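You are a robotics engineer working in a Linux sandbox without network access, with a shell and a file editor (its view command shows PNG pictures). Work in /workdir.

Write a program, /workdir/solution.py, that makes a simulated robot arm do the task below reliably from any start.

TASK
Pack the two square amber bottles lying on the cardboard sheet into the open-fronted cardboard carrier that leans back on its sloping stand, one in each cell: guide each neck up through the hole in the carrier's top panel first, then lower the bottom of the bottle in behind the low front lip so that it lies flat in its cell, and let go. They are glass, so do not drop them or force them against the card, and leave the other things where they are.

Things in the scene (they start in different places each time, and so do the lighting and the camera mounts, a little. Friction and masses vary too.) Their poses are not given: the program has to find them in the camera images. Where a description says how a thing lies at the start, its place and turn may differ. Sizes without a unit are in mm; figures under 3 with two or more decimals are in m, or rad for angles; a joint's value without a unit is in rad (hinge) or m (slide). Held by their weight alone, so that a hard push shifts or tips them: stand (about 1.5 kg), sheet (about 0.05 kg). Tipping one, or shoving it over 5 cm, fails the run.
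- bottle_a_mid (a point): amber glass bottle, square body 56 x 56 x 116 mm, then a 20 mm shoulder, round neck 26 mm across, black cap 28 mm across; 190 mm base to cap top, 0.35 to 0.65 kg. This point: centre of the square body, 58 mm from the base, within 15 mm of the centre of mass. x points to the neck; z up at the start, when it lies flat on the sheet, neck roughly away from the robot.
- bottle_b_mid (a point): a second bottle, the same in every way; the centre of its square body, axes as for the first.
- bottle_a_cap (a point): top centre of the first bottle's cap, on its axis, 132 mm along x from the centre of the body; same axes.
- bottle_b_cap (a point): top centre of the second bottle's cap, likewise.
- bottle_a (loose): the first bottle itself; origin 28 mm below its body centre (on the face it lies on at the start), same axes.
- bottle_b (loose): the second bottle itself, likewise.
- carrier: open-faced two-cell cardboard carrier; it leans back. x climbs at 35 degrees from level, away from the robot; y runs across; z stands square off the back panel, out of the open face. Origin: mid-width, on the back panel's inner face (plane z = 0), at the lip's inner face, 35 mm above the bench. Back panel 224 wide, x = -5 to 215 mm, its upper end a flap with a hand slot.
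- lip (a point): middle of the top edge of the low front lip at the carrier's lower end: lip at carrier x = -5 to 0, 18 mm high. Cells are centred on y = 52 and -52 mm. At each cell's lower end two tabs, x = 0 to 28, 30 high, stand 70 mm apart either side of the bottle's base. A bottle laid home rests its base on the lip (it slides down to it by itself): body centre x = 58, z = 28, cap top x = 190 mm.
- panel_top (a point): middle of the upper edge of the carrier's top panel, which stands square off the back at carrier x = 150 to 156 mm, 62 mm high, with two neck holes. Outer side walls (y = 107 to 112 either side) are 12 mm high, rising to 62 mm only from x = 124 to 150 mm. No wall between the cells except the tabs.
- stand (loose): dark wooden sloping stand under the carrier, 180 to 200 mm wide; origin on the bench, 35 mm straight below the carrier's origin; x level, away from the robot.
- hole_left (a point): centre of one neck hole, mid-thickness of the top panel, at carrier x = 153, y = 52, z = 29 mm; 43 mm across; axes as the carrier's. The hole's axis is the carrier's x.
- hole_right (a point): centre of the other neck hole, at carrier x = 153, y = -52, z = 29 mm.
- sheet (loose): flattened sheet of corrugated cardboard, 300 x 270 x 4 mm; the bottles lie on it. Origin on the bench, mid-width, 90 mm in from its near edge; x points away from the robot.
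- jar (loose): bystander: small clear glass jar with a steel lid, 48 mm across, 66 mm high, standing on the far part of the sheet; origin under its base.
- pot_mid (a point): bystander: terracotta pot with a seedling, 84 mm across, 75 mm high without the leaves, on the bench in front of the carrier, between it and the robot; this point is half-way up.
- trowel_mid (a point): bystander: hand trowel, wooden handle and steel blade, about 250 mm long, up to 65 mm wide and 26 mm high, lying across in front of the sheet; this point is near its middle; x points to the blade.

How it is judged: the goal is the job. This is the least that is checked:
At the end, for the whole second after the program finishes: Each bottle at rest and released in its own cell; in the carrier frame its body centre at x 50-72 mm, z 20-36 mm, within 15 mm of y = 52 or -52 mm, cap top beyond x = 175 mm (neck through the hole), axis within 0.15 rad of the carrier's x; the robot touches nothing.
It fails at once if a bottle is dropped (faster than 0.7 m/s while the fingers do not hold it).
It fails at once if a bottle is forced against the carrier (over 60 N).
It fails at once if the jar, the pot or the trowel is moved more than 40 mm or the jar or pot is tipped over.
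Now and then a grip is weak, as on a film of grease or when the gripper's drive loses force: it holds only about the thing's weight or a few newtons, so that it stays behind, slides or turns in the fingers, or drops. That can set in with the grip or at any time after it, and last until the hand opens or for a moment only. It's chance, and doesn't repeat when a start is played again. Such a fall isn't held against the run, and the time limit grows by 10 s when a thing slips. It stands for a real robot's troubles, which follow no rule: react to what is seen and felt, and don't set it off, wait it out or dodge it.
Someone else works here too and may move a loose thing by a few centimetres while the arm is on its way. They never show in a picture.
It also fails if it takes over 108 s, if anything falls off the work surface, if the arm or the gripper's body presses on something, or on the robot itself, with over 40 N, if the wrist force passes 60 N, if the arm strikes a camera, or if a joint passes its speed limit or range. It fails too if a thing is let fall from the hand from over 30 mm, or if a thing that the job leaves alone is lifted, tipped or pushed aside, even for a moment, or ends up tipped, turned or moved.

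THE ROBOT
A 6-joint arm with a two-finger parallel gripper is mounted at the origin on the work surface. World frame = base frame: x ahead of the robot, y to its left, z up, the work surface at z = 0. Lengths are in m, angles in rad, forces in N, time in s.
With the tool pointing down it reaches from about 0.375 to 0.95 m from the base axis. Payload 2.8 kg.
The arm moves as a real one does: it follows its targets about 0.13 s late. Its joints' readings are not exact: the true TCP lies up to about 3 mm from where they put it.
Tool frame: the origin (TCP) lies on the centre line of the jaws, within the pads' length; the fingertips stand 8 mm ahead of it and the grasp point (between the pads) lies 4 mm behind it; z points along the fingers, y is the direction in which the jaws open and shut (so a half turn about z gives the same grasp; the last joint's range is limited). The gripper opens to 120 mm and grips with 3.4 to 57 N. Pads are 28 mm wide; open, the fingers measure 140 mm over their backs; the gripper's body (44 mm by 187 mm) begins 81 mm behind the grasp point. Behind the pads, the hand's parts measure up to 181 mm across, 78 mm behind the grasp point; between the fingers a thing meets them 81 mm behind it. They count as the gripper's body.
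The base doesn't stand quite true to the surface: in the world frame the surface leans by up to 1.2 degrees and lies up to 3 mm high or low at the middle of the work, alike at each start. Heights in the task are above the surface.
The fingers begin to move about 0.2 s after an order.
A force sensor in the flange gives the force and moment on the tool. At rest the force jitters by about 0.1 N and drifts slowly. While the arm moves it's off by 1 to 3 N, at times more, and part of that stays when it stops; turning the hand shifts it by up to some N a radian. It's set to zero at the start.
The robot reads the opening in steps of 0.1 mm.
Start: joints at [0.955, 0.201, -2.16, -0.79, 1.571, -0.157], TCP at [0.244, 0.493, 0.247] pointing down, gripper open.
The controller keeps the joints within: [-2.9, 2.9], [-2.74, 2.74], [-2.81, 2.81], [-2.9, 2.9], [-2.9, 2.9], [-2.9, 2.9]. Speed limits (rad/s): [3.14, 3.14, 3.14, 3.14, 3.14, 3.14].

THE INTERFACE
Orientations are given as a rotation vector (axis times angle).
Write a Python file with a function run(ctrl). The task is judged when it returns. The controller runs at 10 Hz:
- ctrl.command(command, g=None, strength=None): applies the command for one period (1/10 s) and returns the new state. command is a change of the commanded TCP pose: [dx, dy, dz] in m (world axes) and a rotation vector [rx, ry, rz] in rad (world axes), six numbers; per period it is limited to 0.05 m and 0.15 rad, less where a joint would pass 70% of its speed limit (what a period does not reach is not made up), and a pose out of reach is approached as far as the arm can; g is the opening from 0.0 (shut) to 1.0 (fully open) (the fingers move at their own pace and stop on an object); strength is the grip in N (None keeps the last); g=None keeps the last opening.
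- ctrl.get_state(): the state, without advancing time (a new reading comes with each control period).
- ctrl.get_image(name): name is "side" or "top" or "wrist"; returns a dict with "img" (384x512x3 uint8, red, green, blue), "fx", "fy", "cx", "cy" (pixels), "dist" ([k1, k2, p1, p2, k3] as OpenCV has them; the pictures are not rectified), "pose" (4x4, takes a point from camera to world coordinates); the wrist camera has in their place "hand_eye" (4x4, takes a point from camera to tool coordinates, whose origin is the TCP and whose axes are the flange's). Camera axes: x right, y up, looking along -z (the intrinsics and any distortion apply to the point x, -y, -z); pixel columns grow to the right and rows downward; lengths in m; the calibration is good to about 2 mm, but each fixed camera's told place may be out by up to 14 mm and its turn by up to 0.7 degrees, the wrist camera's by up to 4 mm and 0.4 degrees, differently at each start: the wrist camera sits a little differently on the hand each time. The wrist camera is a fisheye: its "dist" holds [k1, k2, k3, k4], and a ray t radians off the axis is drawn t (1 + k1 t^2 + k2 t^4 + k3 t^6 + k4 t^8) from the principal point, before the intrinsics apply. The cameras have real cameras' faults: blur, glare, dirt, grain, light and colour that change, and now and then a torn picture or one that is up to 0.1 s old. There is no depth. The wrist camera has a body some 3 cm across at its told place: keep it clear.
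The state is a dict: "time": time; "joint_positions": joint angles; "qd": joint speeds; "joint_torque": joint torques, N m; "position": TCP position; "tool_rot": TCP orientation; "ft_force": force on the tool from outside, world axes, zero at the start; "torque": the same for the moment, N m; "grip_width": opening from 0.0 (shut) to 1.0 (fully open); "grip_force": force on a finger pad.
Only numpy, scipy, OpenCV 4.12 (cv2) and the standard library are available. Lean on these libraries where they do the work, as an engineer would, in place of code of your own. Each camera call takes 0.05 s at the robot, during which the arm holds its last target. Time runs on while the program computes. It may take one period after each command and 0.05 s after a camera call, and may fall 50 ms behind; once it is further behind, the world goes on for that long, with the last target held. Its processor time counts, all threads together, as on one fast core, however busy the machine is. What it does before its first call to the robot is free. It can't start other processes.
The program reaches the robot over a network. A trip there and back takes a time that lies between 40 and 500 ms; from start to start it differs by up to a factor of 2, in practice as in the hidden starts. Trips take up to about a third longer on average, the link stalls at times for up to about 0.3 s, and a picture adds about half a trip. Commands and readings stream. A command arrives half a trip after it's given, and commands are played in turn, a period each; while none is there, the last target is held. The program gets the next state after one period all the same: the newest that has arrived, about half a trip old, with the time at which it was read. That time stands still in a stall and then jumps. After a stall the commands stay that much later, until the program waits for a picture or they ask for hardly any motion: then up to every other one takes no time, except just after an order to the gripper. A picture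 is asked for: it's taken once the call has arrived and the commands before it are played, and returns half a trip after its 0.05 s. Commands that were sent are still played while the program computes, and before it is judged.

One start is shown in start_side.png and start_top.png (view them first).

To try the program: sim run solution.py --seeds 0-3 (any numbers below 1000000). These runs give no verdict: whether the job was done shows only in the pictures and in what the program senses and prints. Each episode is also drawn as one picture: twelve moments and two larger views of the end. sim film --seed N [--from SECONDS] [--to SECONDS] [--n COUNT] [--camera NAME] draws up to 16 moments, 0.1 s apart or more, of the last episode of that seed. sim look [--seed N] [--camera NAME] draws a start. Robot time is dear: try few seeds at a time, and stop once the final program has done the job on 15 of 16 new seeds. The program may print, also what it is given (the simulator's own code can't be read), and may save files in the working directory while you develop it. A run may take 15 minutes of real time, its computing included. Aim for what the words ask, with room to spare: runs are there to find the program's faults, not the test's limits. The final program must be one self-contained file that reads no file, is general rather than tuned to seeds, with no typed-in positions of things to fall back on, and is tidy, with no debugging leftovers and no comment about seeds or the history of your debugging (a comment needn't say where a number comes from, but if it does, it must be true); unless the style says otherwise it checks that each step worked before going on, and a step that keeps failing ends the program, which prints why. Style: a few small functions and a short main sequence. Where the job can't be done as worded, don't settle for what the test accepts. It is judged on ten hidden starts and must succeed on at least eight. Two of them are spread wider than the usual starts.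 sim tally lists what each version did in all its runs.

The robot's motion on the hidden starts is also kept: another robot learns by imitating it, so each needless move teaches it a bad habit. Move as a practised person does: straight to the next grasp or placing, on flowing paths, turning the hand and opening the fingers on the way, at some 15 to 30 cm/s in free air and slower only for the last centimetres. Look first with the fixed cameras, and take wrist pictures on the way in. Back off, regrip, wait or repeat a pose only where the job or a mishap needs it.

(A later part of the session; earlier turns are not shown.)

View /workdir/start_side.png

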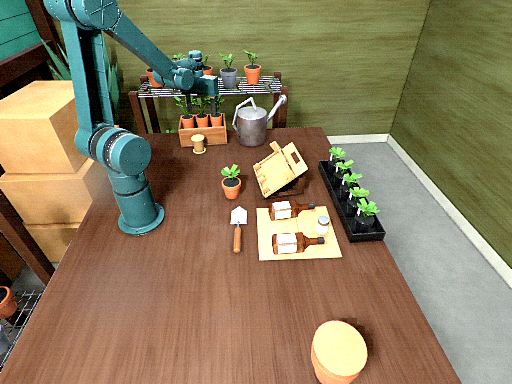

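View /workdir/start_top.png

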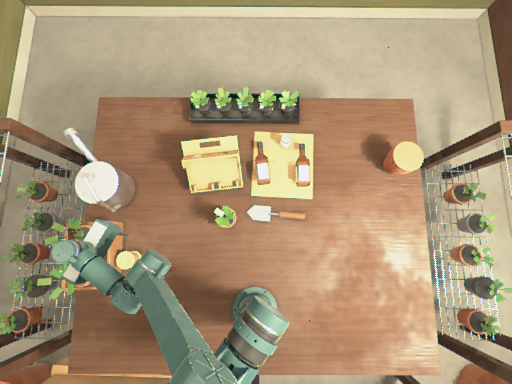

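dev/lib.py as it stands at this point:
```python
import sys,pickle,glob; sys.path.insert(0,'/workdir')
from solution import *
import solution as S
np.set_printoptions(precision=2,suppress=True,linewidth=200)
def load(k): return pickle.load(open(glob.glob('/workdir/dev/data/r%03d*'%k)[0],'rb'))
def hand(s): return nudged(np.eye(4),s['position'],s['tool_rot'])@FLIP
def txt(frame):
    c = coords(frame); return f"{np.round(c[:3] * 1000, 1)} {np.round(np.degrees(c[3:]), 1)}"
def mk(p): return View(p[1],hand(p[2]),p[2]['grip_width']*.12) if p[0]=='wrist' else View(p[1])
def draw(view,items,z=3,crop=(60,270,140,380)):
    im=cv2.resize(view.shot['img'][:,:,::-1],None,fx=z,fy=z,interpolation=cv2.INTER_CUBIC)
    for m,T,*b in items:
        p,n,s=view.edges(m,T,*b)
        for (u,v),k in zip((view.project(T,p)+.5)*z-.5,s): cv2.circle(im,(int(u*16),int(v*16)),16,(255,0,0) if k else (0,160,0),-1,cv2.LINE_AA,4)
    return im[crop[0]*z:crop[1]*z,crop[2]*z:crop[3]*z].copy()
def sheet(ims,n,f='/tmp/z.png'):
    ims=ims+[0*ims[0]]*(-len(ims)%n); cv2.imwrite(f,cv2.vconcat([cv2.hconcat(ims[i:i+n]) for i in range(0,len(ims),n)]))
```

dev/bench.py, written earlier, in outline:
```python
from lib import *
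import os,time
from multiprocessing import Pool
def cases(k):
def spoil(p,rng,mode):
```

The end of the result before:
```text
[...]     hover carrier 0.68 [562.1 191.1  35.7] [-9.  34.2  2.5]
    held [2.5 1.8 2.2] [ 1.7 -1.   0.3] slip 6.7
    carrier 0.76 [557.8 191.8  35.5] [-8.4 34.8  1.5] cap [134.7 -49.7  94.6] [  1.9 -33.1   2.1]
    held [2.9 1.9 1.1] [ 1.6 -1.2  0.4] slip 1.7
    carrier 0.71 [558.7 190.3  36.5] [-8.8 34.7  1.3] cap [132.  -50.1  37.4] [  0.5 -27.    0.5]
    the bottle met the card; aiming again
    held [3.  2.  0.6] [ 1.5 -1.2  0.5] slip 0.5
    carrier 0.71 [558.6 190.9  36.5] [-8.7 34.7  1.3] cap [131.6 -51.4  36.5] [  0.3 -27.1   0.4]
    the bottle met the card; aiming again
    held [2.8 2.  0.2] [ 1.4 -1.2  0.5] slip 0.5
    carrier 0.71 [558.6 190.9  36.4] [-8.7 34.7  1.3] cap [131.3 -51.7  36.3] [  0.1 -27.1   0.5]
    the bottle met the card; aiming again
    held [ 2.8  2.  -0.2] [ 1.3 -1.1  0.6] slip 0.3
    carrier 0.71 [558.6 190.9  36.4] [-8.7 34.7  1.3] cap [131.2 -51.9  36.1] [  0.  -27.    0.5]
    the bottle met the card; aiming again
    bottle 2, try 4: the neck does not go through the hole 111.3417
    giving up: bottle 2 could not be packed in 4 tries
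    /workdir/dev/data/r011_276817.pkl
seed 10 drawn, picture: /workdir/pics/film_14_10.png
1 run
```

```bash
cd /workdir/dev; cat > t17.py <<'E'
from lib import *
import sys
k=int(sys.argv[1]); log,pics=load(k); ims=[]
for i,p in enumerate(pics):
    if p[0]=='wrist' and (len(sys.argv)<3 or float(sys.argv[2])<=p[2]['time']<=float(sys.argv[3])):
        im=draw(mk(p),[],1,(20,300,90,420)); im=cv2.resize(im,None,fx=1.5,fy=1.5,interpolation=cv2.INTER_CUBIC); cv2.putText(im,f"{i} t={p[2]['time']:.1f}",(5,20),0,.7,(0,255,255),2); ims.append(im)
sheet(ims[:16],4,'/tmp/z%d.png'%k)
E
python3 t17.py 10; python3 t17.py 11 30 105; python3 - <<'E'
from lib import *
log,pics=load(10)
for c,g,s in log[40:75]: print(round(s['time'],2),(s['position']*1000).round(0),round(s['grip_width']*120,1),round(s['grip_force'],1),s['ft_force'],s['torque'])
E
```

View /tmp/z10.png

View /tmp/z11.png

```text
5.4 [539. -50.  34.] 108.0 0.0 [ 4.78 -3.04 -0.47] [-0.13 -0.19 -0.06]
5.5 [540. -50.  30.] 108.0 0.0 [ 4.74 -3.56 -0.05] [-0.11 -0.17 -0.05]
5.66 [540. -50.  28.] 108.0 0.0 [ 4.91 -3.24  0.36] [-0.12 -0.16 -0.04]
5.76 [540. -50.  29.] 104.7 0.0 [ 5.05 -3.4   0.46] [-0.12 -0.16 -0.05]
5.87 [540. -50.  28.] 79.3 0.0 [ 5.02 -3.2   0.63] [-0.1  -0.17 -0.05]
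5.97 [540. -50.  28.] 55.9 44.9 [ 4.8  -3.71  2.74] [ 0.1  -0.09 -0.01]
6.06 [540. -50.  28.] 55.9 44.9 [ 4.06 -2.4   1.54] [ 0.18  0.03 -0.01]
6.16 [540. -50.  28.] 55.9 44.9 [ 3.89 -2.22  2.44] [ 0.23  0.09 -0.06]
6.26 [540. -50.  28.] 55.9 44.9 [ 4.34 -2.47  1.48] [ 0.2   0.01 -0.05]
6.36 [540. -50.  29.] 55.9 44.9 [ 5.75 -2.26 -2.5 ] [ 0.18 -0.23 -0.06]
6.47 [540. -51.  33.] 55.7 45.0 [ 4.44 -3.2  -5.7 ] [-0.08 -0.12 -0.05]
6.57 [539. -51.  42.] 56.0 3.4 [ 4.44 -3.77 -5.54] [-0.11 -0.16 -0.05]
6.66 [537. -51.  51.] 56.0 3.4 [ 6.01 -2.36 -5.29] [-0.06 -0.11 -0.06]
6.76 [536. -52.  61.] 56.0 3.4 [ 4.22 -3.18 -4.86] [-0.1  -0.11 -0.05]
6.86 [534. -52.  71.] 56.0 3.4 [ 5.22 -2.83 -4.41] [-0.08 -0.12 -0.05]
6.96 [532. -52.  80.] 56.0 3.4 [ 4.29 -3.7  -5.1 ] [-0.11 -0.12 -0.03]
7.06 [530. -53.  91.] 56.0 3.4 [ 4.39 -2.87 -4.78] [-0.08 -0.12 -0.05]
7.17 [529. -53. 105.] 56.0 3.4 [ 5.44 -1.83 -4.25] [-0.07 -0.16 -0.05]
7.26 [528. -53. 120.] 56.0 3.4 [ 4.96 -2.49 -5.77] [-0.11 -0.15 -0.05]
7.36 [525. -52. 136.] 56.0 3.4 [ 5.12 -2.99 -5.04] [-0.11 -0.11 -0.04]
7.47 [523. -51. 155.] 56.0 3.4 [ 4.61 -2.1  -6.08] [-0.05 -0.12 -0.05]
7.56 [524. -52. 172.] 56.0 3.4 [ 5.63 -2.53 -4.72] [-0.07 -0.19 -0.04]
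7.66 [523. -50. 188.] 56.0 3.4 [ 4.83 -5.23 -4.91] [-0.34 -0.16 -0.05]
7.76 [521. -41. 200.] 56.0 3.4 [ 4.53 -3.63 -4.26] [-0.17 -0.09 -0.04]
7.86 [521. -26. 208.] 56.0 3.4 [ 7.63 -4.92 -1.91] [-0.26 -0.37 -0.06]
7.96 [515.  -4. 208.] 56.0 3.4 [ 5.02 -4.18 -4.54] [-0.15 -0.17 -0.05]
8.06 [507.  19. 205.] 56.0 3.4 [ 5.12 -3.97 -6.25] [-0.14 -0.09 -0.06]
8.16 [503.  42. 204.] 60.1 3.3 [ 5.18 -6.68 -4.68] [-0.63 -0.2  -0.18]
8.27 [497.  69. 202.] 66.7 3.0 [ 5.74 -6.14 -4.9 ] [-0.56 -0.15 -0.18]
8.36 [492.  90. 202.] 68.7 3.9 [ 5.41 -9.8  -5.19] [-0.92 -0.16 -0.26]
8.46 [488. 116. 203.] 48.6 0.0 [ 4.92 -5.61  1.33] [-0.17 -0.16 -0.07]
8.57 [483. 143. 203.] 6.1 0.0 [ 6.83 -6.61 -0.42] [-0.22 -0.17 -0.08]
8.65 [478. 164. 201.] 1.0 0.0 [ 6.14 -8.16  0.02] [-0.2  -0.2  -0.08]
8.76 [470. 189. 198.] 0.5 0.0 [ 7.79 -4.81  0.41] [-0.15 -0.17 -0.09]
8.85 [466. 199. 195.] 0.5 0.0 [ 5.12 -5.25  0.03] [-0.15 -0.14 -0.08]
```

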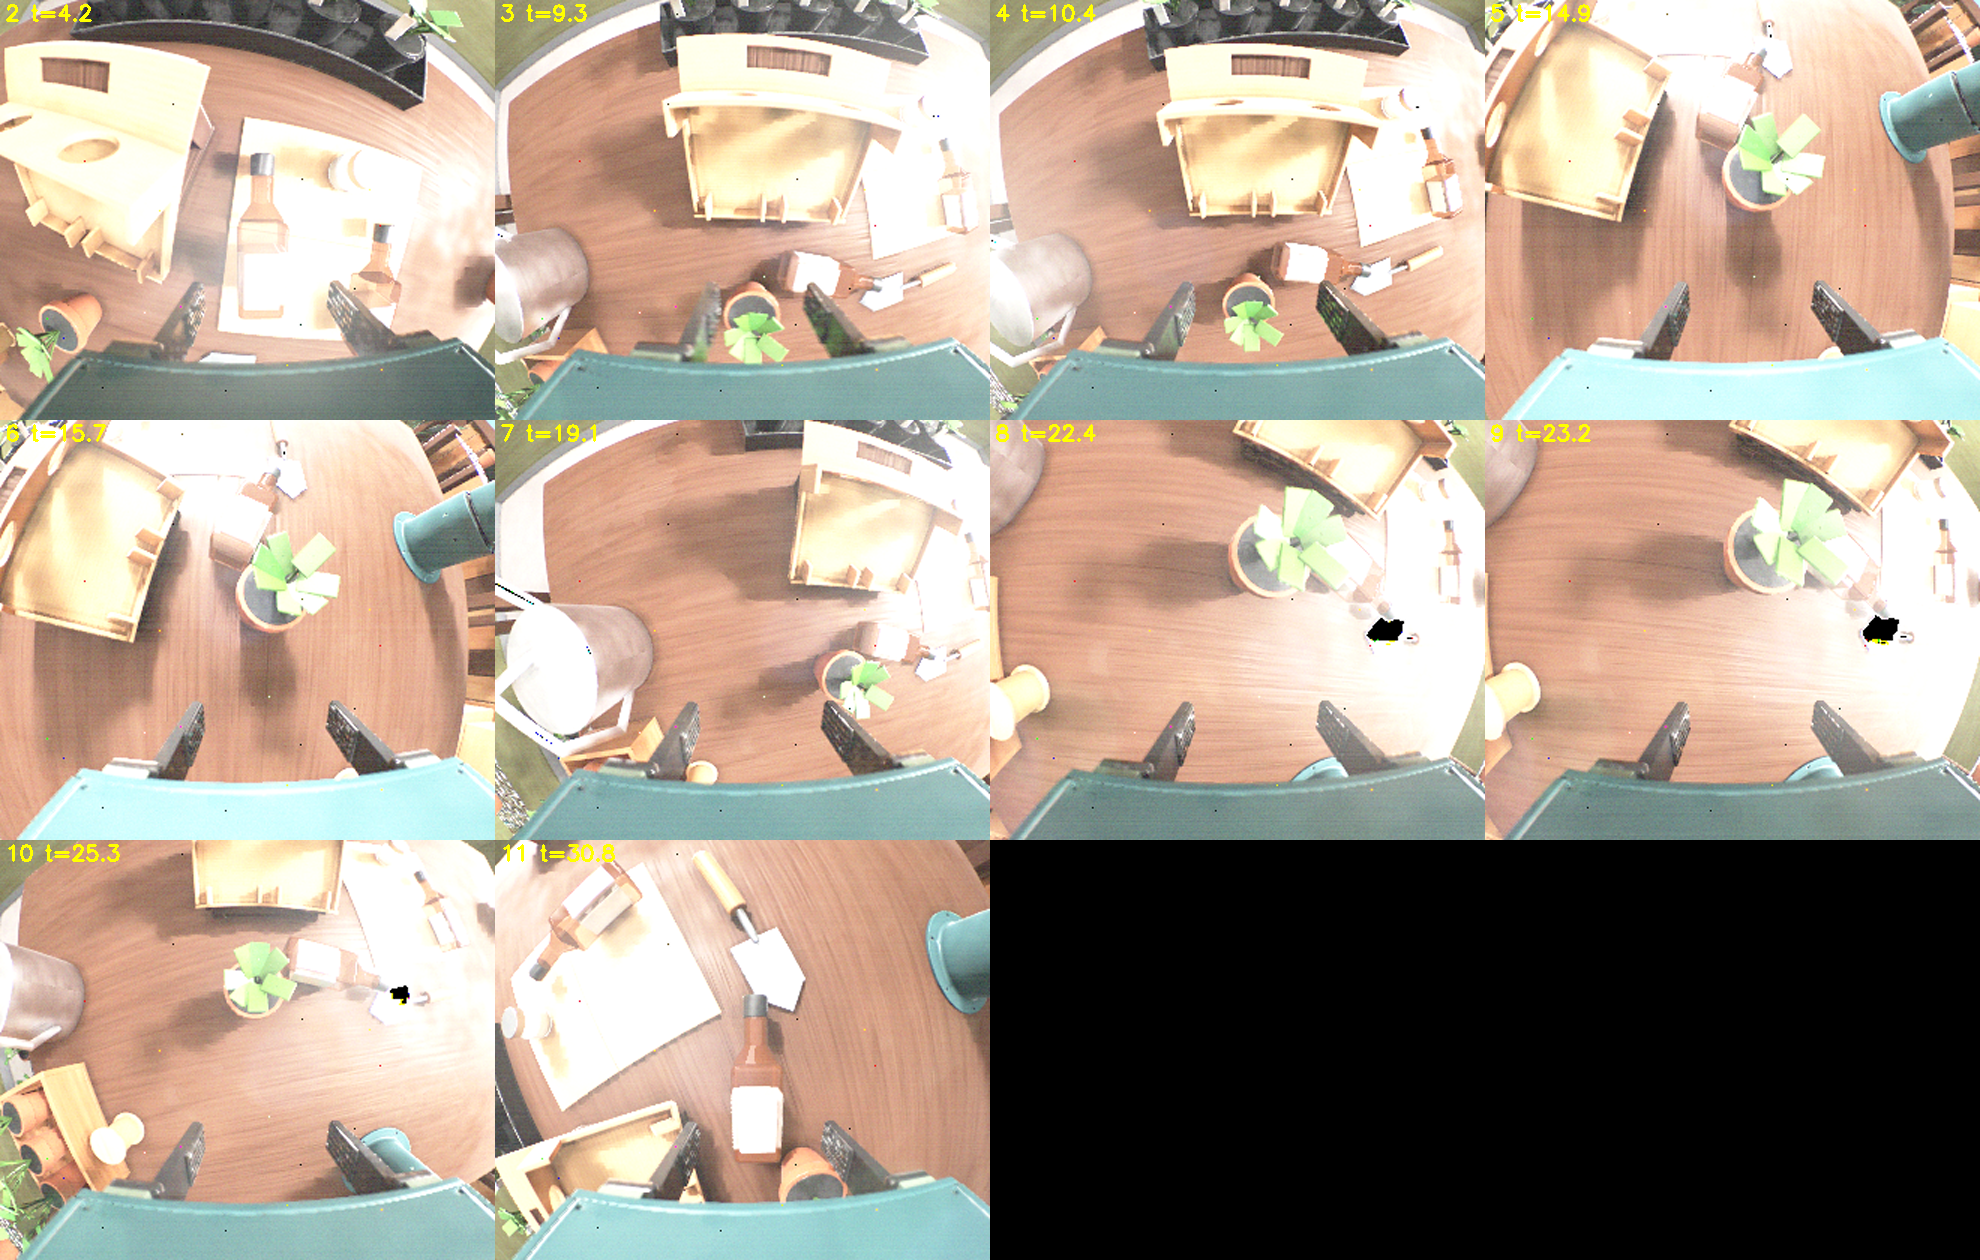

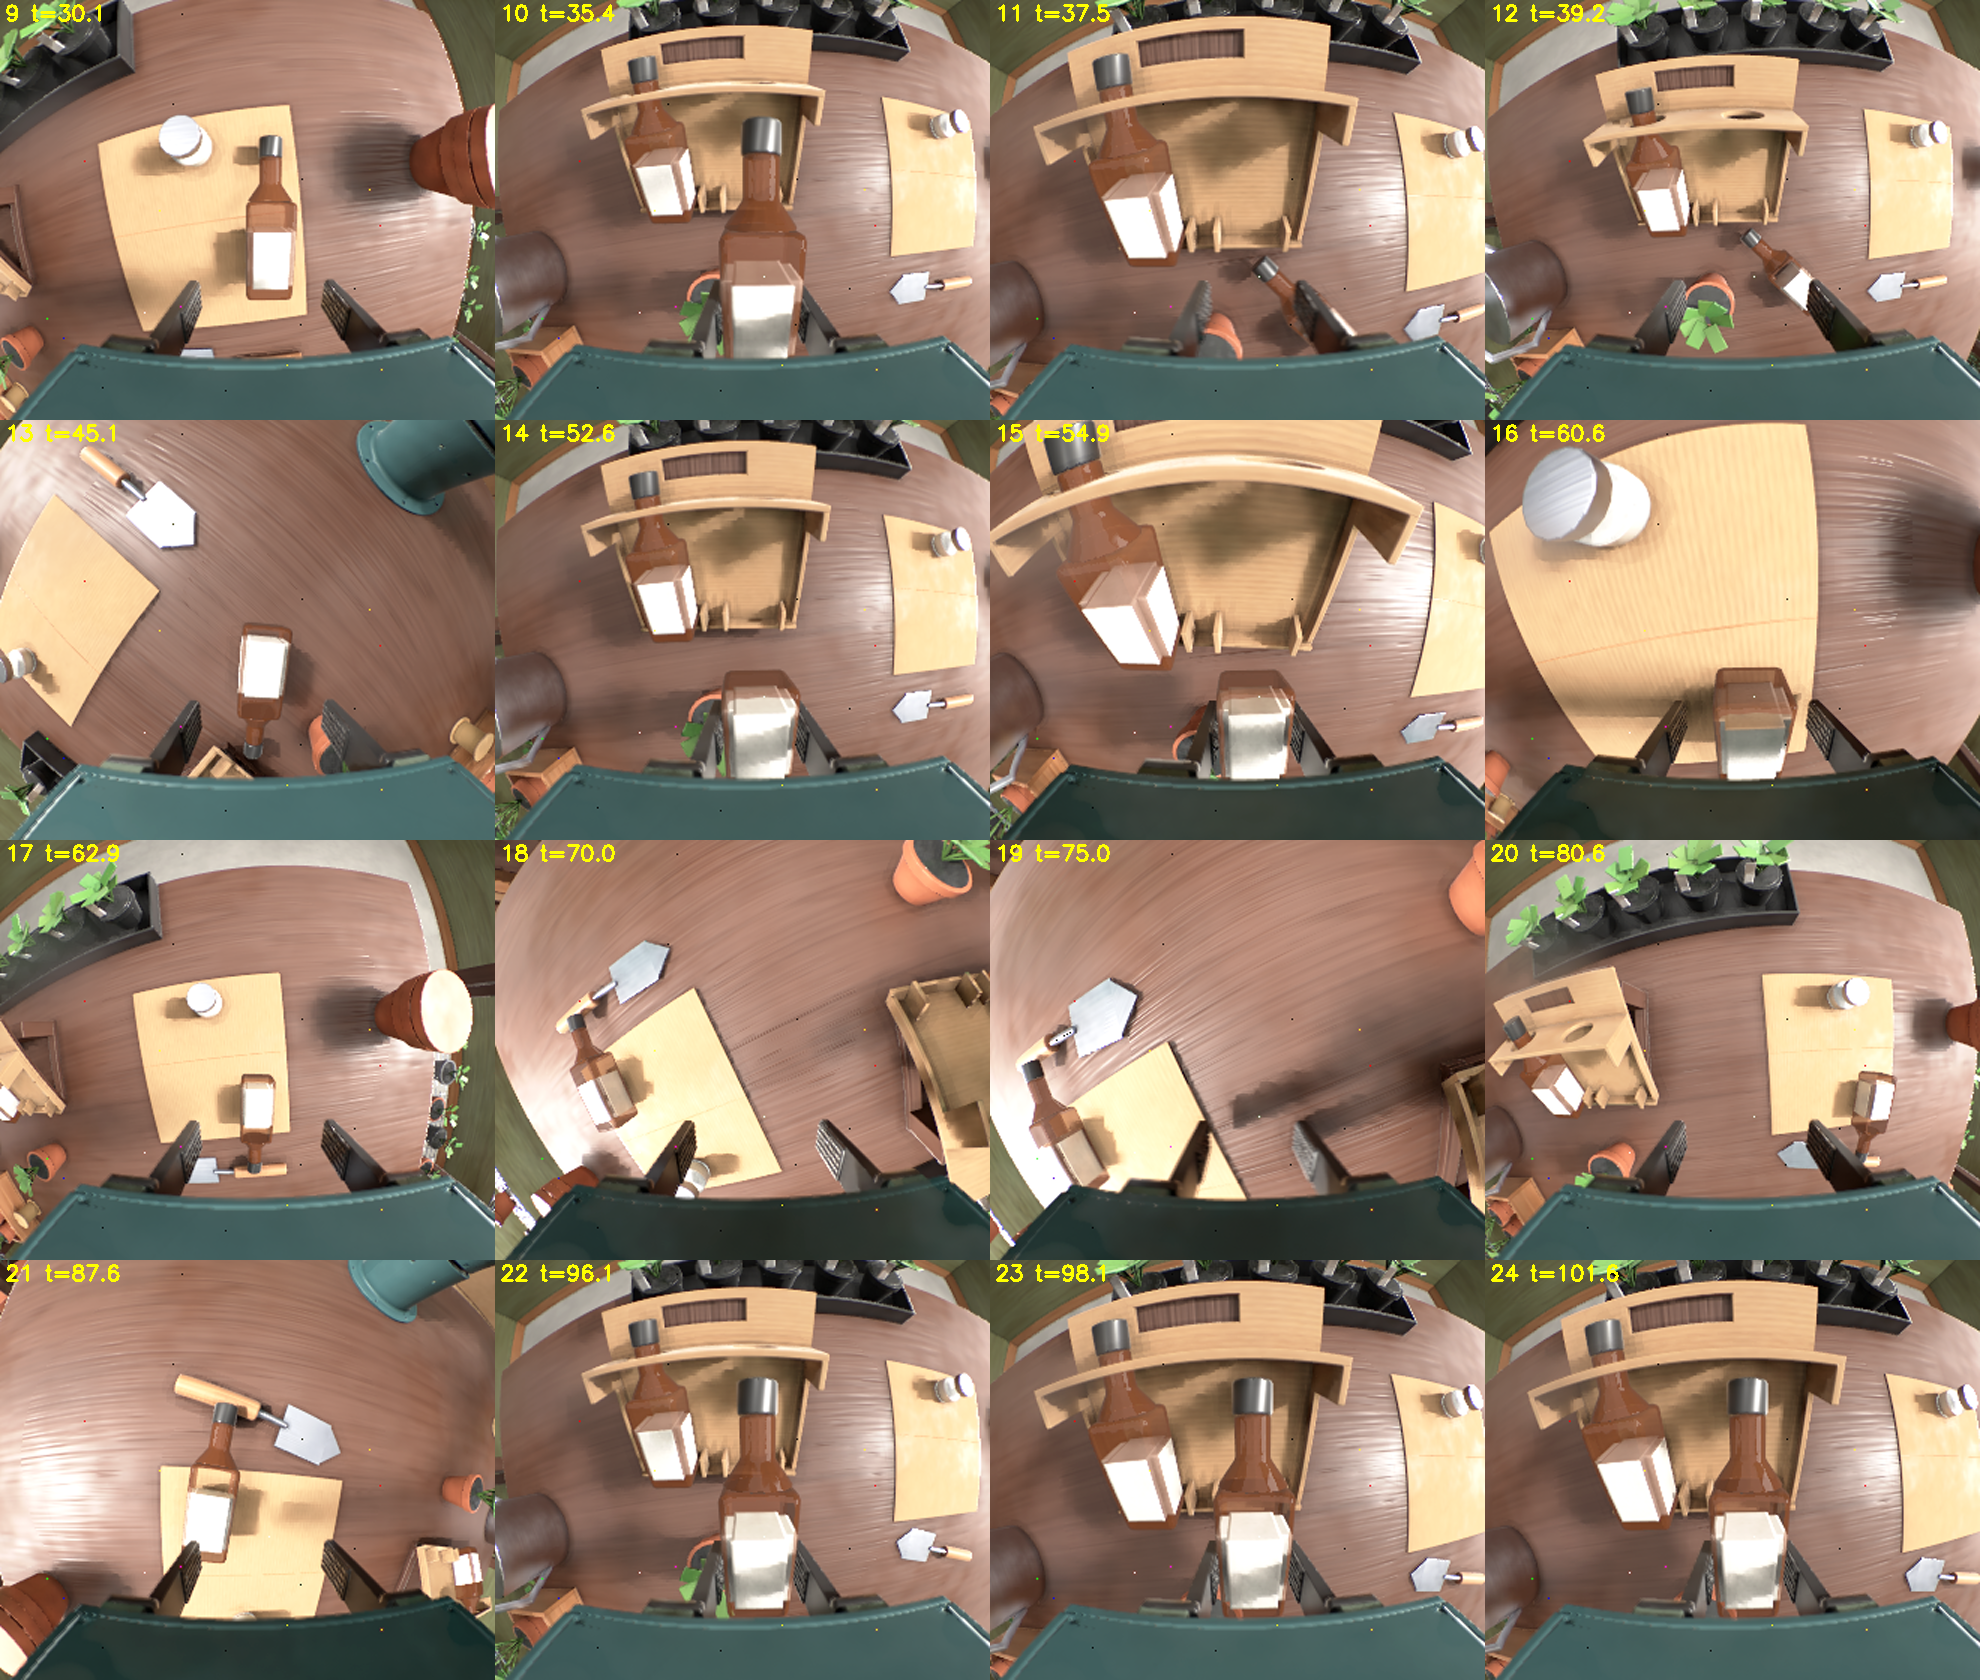

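```bash
cd /workdir/dev; cat > t18.py <<'E'
from lib import *
from bench import spoil
def inhand(k):
    log,pics=load(k); return [p for p in pics if p[0]=='wrist' and 50<p[2]['grip_width']*120<60]
rng=np.random.default_rng(0); E=[]
def free(v,before):
    hand=v.hand
    frames = turned(hand @ pose(before[:3, 3] * Y - 0.008 * Z), 1.2, 0.12, hand[:3, 1])
    shifts = grid(0.036 * hand[:3, 0], 0.02 * hand[:3, 2], 4 * MM)
    sp=[0.01, 0.005, 0.01, 0.02, 0.15, 0.03]
    fits=search(v, bottle_edges, frames, shifts, sp)+[refine(v,bottle_edges,hand@before,sp)]
    return refine(v,bottle_edges,best(fits)[1],sp)
for k in (3,4,5,7,8,9,11):
    for p in inhand(k):
        v=mk(p); b=pose(.004*Z); s,T=refine(v,bottle_edges,v.hand@b,[0.004, 0.003, 0.0015, 0.012, 0.012, 0.015]); s2,F=free(v,b)
        r=[]
        for m in (1,2,3):
            w=mk(spoil(p,rng,m)); r.append(transform(inv(w.hand)@free(w,b)[1],CAP_REACH*X)[2]*1000)
        print(k,round(p[2]['time']),round(s,2),txt(inv(v.hand)@T),'|',round(s2,2),txt(inv(v.hand)@F),'capz',(transform(inv(v.hand)@T,CAP_REACH*X)[2]*1000).round(1),(transform(inv(v.hand)@F,CAP_REACH*X)[2]*1000).round(1),np.array(r).round(1))
E
OMP_NUM_THREADS=1 python3 t18.py
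```

```text
3 9 0.67 [ 0.4 -1.3  4.6] [ 0.1  0.  -0. ] | 0.69 [ 0.5 -1.3  7.4] [ 0.  -1.7 -0. ] capz 4.7 3.5 [2.9 0.8 2.4]
3 10 0.66 [ 0.5 -1.3  4.6] [ 0.  0. -0.] | 0.68 [ 0.6 -1.1  8.2] [-0.1 -2.2 -0.1] capz 4.6 3.2 [3.2 2.4 3.8]
3 23 0.69 [ 0.6 -1.2  4.2] [-0.1 -0.  -0. ] | 0.7 [ 0.6 -1.2  5.2] [-0.1 -0.7 -0.1] capz 4.2 3.5 [ 4.  -0.1  3.5]
3 25 0.72 [ 0.6 -1.3  4.3] [-0.1 -0.  -0. ] | 0.72 [ 0.7 -1.2  6.4] [-0.1 -1.5 -0.2] capz 4.2 2.9 [3.  0.4 3.5]
4 9 0.64 [ 1.1 -0.8  4.1] [0.3 0.  0. ] | 0.64 [ 1.2 -1.   4.2] [ 0.5 -0.1 -0.3] capz 4.1 4.0 [4.6 1.7 4.3]
4 11 0.67 [ 1.1 -0.8  4. ] [ 0.2 -0.   0. ] | 0.67 [ 1.1 -0.9  5. ] [ 0.3 -0.7 -0.1] capz 4.0 3.4 [3.6 2.1 4. ]
4 24 0.59 [ 1.7 -0.7  4.2] [0.4 0.  0.1] | 0.61 [ 1.7 -0.7  4.9] [ 0.4 -0.3  0.2] capz 4.3 4.2 [4.1 2.9 4.7]
4 26 0.57 [ 1.6 -0.5  4.1] [0.2 0.  0.1] | 0.6 [ 1.6 -0.5  5.1] [ 0.3 -0.6  0.4] capz 4.1 3.7 [3.8 2.5 4.1]
5 8 0.55 [2.  0.9 1.5] [ 0.3 -1.  -0.1] | 0.59 [1.8 0.6 4.8] [ 0.4 -4.2 -0.6] capz -0.7 -4.9 [-5.2 71.3 -5.5]
5 10 0.54 [1.9 0.9 1.4] [ 0.2 -0.9  0. ] | 0.56 [1.8 1.  3.6] [-0.  -3.5 -0.2] capz -0.7 -4.4 [-4.9 79.6 -4.9]
5 22 0.56 [1.6 0.4 4.3] [-0.1 -0.  -0. ] | 0.57 [1.6 0.4 5.8] [-0.1 -1.  -0.2] capz 4.3 3.4 [  3.2 -67.3   3.6]
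5 24 0.55 [1.7 0.5 4.4] [-0.2 -0.  -0.1] | 0.56 [1.8 0.5 6.8] [-0.3 -1.6 -0.1] capz 4.4 3.1 [3.2 7.1 3.3]
7 9 0.64 [0.2 0.5 4. ] [ 0.1 -0.  -0.1] | 0.64 [0.2 0.5 3.3] [0.2 0.4 0.1] capz 3.9 4.2 [3.7 0.7 4.6]
7 11 0.68 [0.2 0.5 4. ] [ 0.1 -0.1 -0.1] | 0.69 [0.2 0.4 5.6] [ 0.1 -1.2 -0.7] capz 3.9 2.8 [3.1 5.1 3.2]
7 23 0.61 [1.6 0.7 4.4] [ 0.2 -0.   0. ] | 0.62 [1.6 0.9 6.1] [ 0.1 -1.2  0.3] capz 4.3 3.3 [3.  2.6 3.4]
7 25 0.64 [1.6 0.7 4.3] [ 0.2 -0.   0.1] | 0.64 [1.5 1.1 6.7] [-0.1 -1.8  0.6] capz 4.2 2.7 [2.5 1.8 2.7]
8 8 0.74 [-1.6 -1.8  3.3] [ 0.2 -0.3  0. ] | 0.74 [-1.6 -2.   3.7] [ 0.2 -0.8 -0. ] capz 2.7 2.0 [1.3 0.2 1.9]
8 10 0.73 [-1.5 -1.9  3.6] [ 0.2 -0.3  0.1] | 0.73 [-1.5 -1.9  4.4] [ 0.2 -1.1  0.1] capz 2.8 1.8 [1.7 0.9 2. ]
8 22 0.67 [ 0.8 -2.1  4.3] [0.1 0.1 0.1] | 0.68 [ 0.8 -2.1  4.7] [ 0.  -0.   0.2] capz 4.5 4.6 [4.7 0.9 5.5]
8 24 0.73 [ 0.9 -2.1  4.4] [0.  0.1 0.1] | 0.73 [ 0.9 -2.1  5. ] [ 0.  -0.3  0.2] capz 4.6 4.4 [4.6 2.  5.3]
9 9 0.66 [ 0.4 -1.5  4.3] [ 0.3 -0.   0. ] | 0.66 [ 0.5 -1.6  5.5] [ 0.4 -0.8 -0.1] capz 4.2 3.7 [3.7 6.4 3.1]
9 11 0.64 [ 0.5 -1.7  4.5] [ 0.2 -0.   0.1] | 0.65 [ 0.6 -1.6  6.2] [ 0.1 -1.2  0.2] capz 4.5 3.4 [3.3 4.6 3.8]
9 24 0.61 [ 0.2 -1.6  4.5] [0.6 0.  0.1] | 0.61 [ 0.2 -1.8  6.1] [ 0.8 -1.  -0.1] capz 4.6 3.7 [3.1 6.2 3.8]
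9 27 0.55 [ 0.3 -1.6  4.6] [0.5 0.1 0.2] | 0.55 [ 0.4 -1.5  6. ] [ 0.5 -0.7  0.6] capz 4.8 4.3 [ 3.6  4.7 29.1]
11 20 0.68 [0.9 1.1 6.5] [0.4 0.7 0. ] | 0.68 [1.  1.2 7. ] [0.4 1.1 0.3] capz 8.1 9.4 [9.2 8.8 9.8]
11 22 0.69 [0.8 1.3 6.3] [0.2 0.7 0.1] | 0.7 [0.9 1.5 7.2] [0.1 0.8 0.7] capz 7.8 9.0 [9.2 9.4 9.5]
11 35 0.62 [1.3 2.  4.2] [0.1 0.2 0. ] | 0.62 [1.4 2.1 3.9] [0.2 0.5 0.2] capz 4.6 5.1 [4.8 2.7 4.5]
11 53 0.26 [-4.   0.8  4.8] [0.4 0.1 0. ] | 0.39 [ 9.2 -0.3 11.5] [-1.7 14.7 -0.9] capz 5.1 44.9 [ 57.6 -99.2  54.3]
11 55 0.21 [-4.5  0.6  4.3] [ 0.1  0.2 -0. ] | 0.28 [-18.    1.1   5.4] [  3.  -52.8   1.8] capz 4.7 -99.7 [-98.5 -96.5 -98.2]
11 96 0.55 [2.2 1.8 2.2] [ 1.7 -0.5  0.3] | 0.61 [ 3.   2.  -0.3] [ 1.6 -0.7  0.3] capz 1.0 -2.0 [-3.1  8.3 -4.2]
11 98 0.5 [2.1 1.7 2.4] [ 1.7 -0.4  0.4] | 0.53 [ 2.9  2.1 -3.3] [1.5 1.2 0.6] capz 1.5 -0.6 [-2.4  2.6 -2. ]
11 102 0.51 [2.  1.9 2.2] [ 1.6 -0.4  0.4] | 0.54 [ 2.8  2.3 -5.3] [1.4 2.3 0.6] capz 1.3 -0.0 [-2.7  1.4 -3.9]
11 105 0.5 [1.8 1.6 2.5] [ 1.7 -0.4  0.4] | 0.54 [ 2.8  2.  -2.7] [1.4 0.5 0.6] capz 1.5 -1.4 [-3.   0.8 -2.5]
11 109 0.51 [1.9 1.7 2.3] [ 1.6 -0.4  0.4] | 0.54 [ 2.8  2.  -3. ] [1.3 0.7 0.5] capz 1.3 -1.5 [-3.   0.4 -4.6]
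```

```bash
cd /workdir/dev; python3 - <<'E'
from lib import *
log,pics=load(11)
a=[p for p in pics if 97<p[2]['time']<99][0]; b=[p for p in pics if 101<p[2]['time']<102][0]
C=pose((.5586,.1909,.0365),*np.radians([-8.7,34.7,1.3])); H=pose((.0028,.002,-.003),*np.radians([1.4,.5,.5]))
t0=a[2]['torque'];f0=a[2]['ft_force']
for c,g,s in log[a[3]:b[3]]:
    h=hand(s); print(round(s['time'],1),(c[:3]*1000).round(1),txt(inv(C)@h@H@pose(CAP_REACH*X)),(h[:3,:3].T@(s['ft_force']-f0)).round(1),(h[:3,:3].T@(s['torque']-t0)).round(2),s['joint_positions'])
v=mk(b); sheet([draw(v,[(carrier_edges,C,[(v.hand@H,BOTTLE)]),(bottle_edges,v.hand@H)],5,(40,270,130,380))],1)
E
```

View /tmp/z.png

```text
98.5 [ 0.2 -0.  -0.1] [132.  -51.6  37.1] [  0.2 -25.3   0.5] [0.3 0.3 0.2] [-0.02 -0.   -0.04] [ 0.12  0.56 -2.41 -1.56  1.55  0.28]
98.5 [ 0.7 -0.1 -0.4] [132.  -51.7  37.1] [  0.2 -25.3   0.5] [0.3 0.5 0.3] [-0.01  0.02 -0.02] [ 0.12  0.56 -2.41 -1.56  1.55  0.28]
98.7 [ 1.4 -0.3 -0.7] [131.5 -51.7  36.7] [  0.2 -25.4   0.4] [ 0.8  1.1 -0.2] [-0.02  0.02 -0.01] [ 0.12  0.56 -2.41 -1.56  1.55  0.28]
98.8 [ 1.9 -0.4 -1. ] [132.  -51.6  36.8] [  0.1 -25.3   0.5] [ 1.2  0.7 -0. ] [ 0.03 -0.    0.01] [ 0.12  0.57 -2.41 -1.56  1.55  0.28]
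98.8 [ 2.1 -0.4 -1.1] [132.4 -51.8  36.5] [  0.1 -25.1   0.4] [ 0.4  0.3 -0.6] [-0.01  0.06  0.  ] [ 0.12  0.57 -2.41 -1.57  1.55  0.28]
99.0 [ 2.1 -0.4 -1.1] [133.8 -52.   36.3] [  0.1 -24.7   0.4] [ 0.3  0.8 -0.2] [-0.01  0.01 -0.02] [ 0.12  0.58 -2.41 -1.58  1.54  0.28]
99.0 [ 2.1 -0.4 -1.1] [134.9 -52.2  35.7] [  0.1 -24.2   0.4] [ 0.4  0.6 -0.6] [ 0.01  0.04 -0.  ] [ 0.12  0.58 -2.41 -1.6   1.54  0.28]
99.2 [ 2.2 -0.4 -1.1] [136.6 -52.6  34.8] [  0.1 -23.6   0.3] [-0.6  0.5 -0.5] [-0.    0.06 -0.04] [ 0.12  0.6  -2.41 -1.62  1.54  0.28]
99.2 [ 2.2 -0.4 -1.1] [138.7 -53.1  34.2] [  0.  -23.    0.2] [0.1 0.2 0. ] [-0.01  0.04 -0.02] [ 0.12  0.61 -2.41 -1.64  1.53  0.28]
99.3 [ 2.4 -0.4 -1.1] [140.7 -53.7  33.3] [ -0.1 -22.2   0.1] [-0.1  0.7 -0.1] [-0.02  0.09 -0.03] [ 0.12  0.63 -2.41 -1.67  1.53  0.28]
99.5 [ 2.5 -0.4 -1.2] [142.7 -54.2  32.7] [ -0.2 -21.5   0.1] [-0.6  1.  -0.4] [ 0.01  0.1  -0.04] [ 0.12  0.64 -2.41 -1.69  1.53  0.28]
99.5 [ 2.6 -0.4 -1.2] [144.5 -54.7  32. ] [ -0.3 -20.9  -0. ] [ 0.6  0.6 -0.6] [-0.    0.15 -0.01] [ 0.12  0.65 -2.41 -1.71  1.52  0.29]
99.6 [ 2.6 -0.3 -1.2] [145.2 -54.9  30.9] [ -0.3 -20.3  -0. ] [-1.6  0.5 -0.9] [-0.02  0.64 -0.  ] [ 0.12  0.67 -2.4  -1.74  1.52  0.29]
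99.8 [-2.6  0.3  1.2] [146.2 -54.5  29.8] [ -0.3 -19.6  -0.1] [-0.9  0.7 -0.6] [-0.04  0.79  0.04] [ 0.12  0.68 -2.4  -1.76  1.52  0.29]
99.8 [-2.6  0.4  1.2] [150.4 -53.8  29.8] [ -0.3 -18.6  -0. ] [ 0.9  0.5 -2.6] [0.05 0.53 0.03] [ 0.12  0.7  -2.4  -1.79  1.51  0.29]
99.9 [-2.5  0.4  1.2] [151.6 -53.8  28.9] [ -0.2 -18.   -0. ] [ 0.3  0.4 -1.7] [0.06 0.29 0.01] [ 0.12  0.71 -2.4  -1.81  1.51  0.29]
100.0 [-2.4  0.4  1.1] [151.9 -53.5  29.1] [ -0.2 -17.9  -0. ] [ 0.1  0.7 -1.2] [ 0.01  0.36 -0.06] [ 0.12  0.71 -2.39 -1.82  1.51  0.29]
100.1 [-2.2  0.4  1.1] [150.5 -53.8  28.9] [ -0.2 -18.6  -0.2] [ 0.7 -0.  -1.8] [ 0.    0.38 -0.02] [ 0.12  0.7  -2.4  -1.79  1.51  0.29]
100.2 [-2.2  0.4  1.1] [150.4 -53.2  30.3] [ -0.2 -19.2  -0.1] [ 3.1 -0.8 -3.3] [-0.04  0.29 -0.04] [ 0.12  0.68 -2.4  -1.76  1.51  0.29]
100.3 [-2.1  0.4  1.1] [147.  -52.6  31.6] [ -0.1 -20.2   0. ] [ 2.1  0.2 -3.4] [0.02 0.38 0.02] [ 0.12  0.66 -2.4  -1.73  1.52  0.29]
100.4 [-2.1  0.4  1.1] [144.9 -52.3  33. ] [ -0.1 -20.8   0.1] [-0.1  0.3 -1. ] [-0.03  0.27 -0.  ] [ 0.12  0.65 -2.4  -1.71  1.52  0.29]
100.5 [-2.1  0.4  1.1] [143.2 -51.9  34.2] [ -0.1 -21.5   0.2] [ 1.7  1.6 -0.2] [ 0.    0.11 -0.01] [ 0.12  0.63 -2.41 -1.69  1.53  0.29]
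100.7 [-1.9  0.4  1. ] [140.5 -51.6  34.6] [ -0.  -22.3   0.2] [ 1.3  0.5 -0.1] [-0.03  0.12  0.01] [ 0.12  0.62 -2.41 -1.66  1.53  0.29]
100.8 [-1.4  0.3  0.7] [138.1 -51.1  35.2] [  0.  -23.    0.3] [ 1.1  0.5 -0.1] [0.02 0.09 0.02] [ 0.12  0.61 -2.41 -1.64  1.53  0.29]
100.8 [-0.7  0.1  0.4] [136.  -50.5  35.8] [  0.1 -23.7   0.4] [1.4 0.  0.4] [-0.    0.08  0.01] [ 0.12  0.59 -2.41 -1.61  1.54  0.28]
101.0 [-0.2  0.   0.1] [134.2 -50.1  36.5] [  0.2 -24.4   0.5] [ 0.9  0.7 -1.1] [0.03 0.03 0.01] [ 0.12  0.58 -2.41 -1.59  1.54  0.28]
101.0 [0. 0. 0.] [133.  -50.6  36.9] [  0.2 -24.8   0.5] [ 1.3 -0.2  0. ] [-0.01  0.04  0.02] [ 0.12  0.57 -2.41 -1.57  1.54  0.28]
101.1 [0. 0. 0.] [132.4 -50.9  37.1] [  0.2 -25.1   0.5] [ 1.  -0.1 -0.6] [0.02 0.02 0.01] [ 0.12  0.57 -2.41 -1.56  1.55  0.28]
101.2 [0. 0. 0.] [131.9 -51.3  37.1] [  0.2 -25.3   0.5] [ 0.8 -0.6 -0.5] [0.02 0.02 0.01] [ 0.12  0.56 -2.41 -1.56  1.55  0.28]
```

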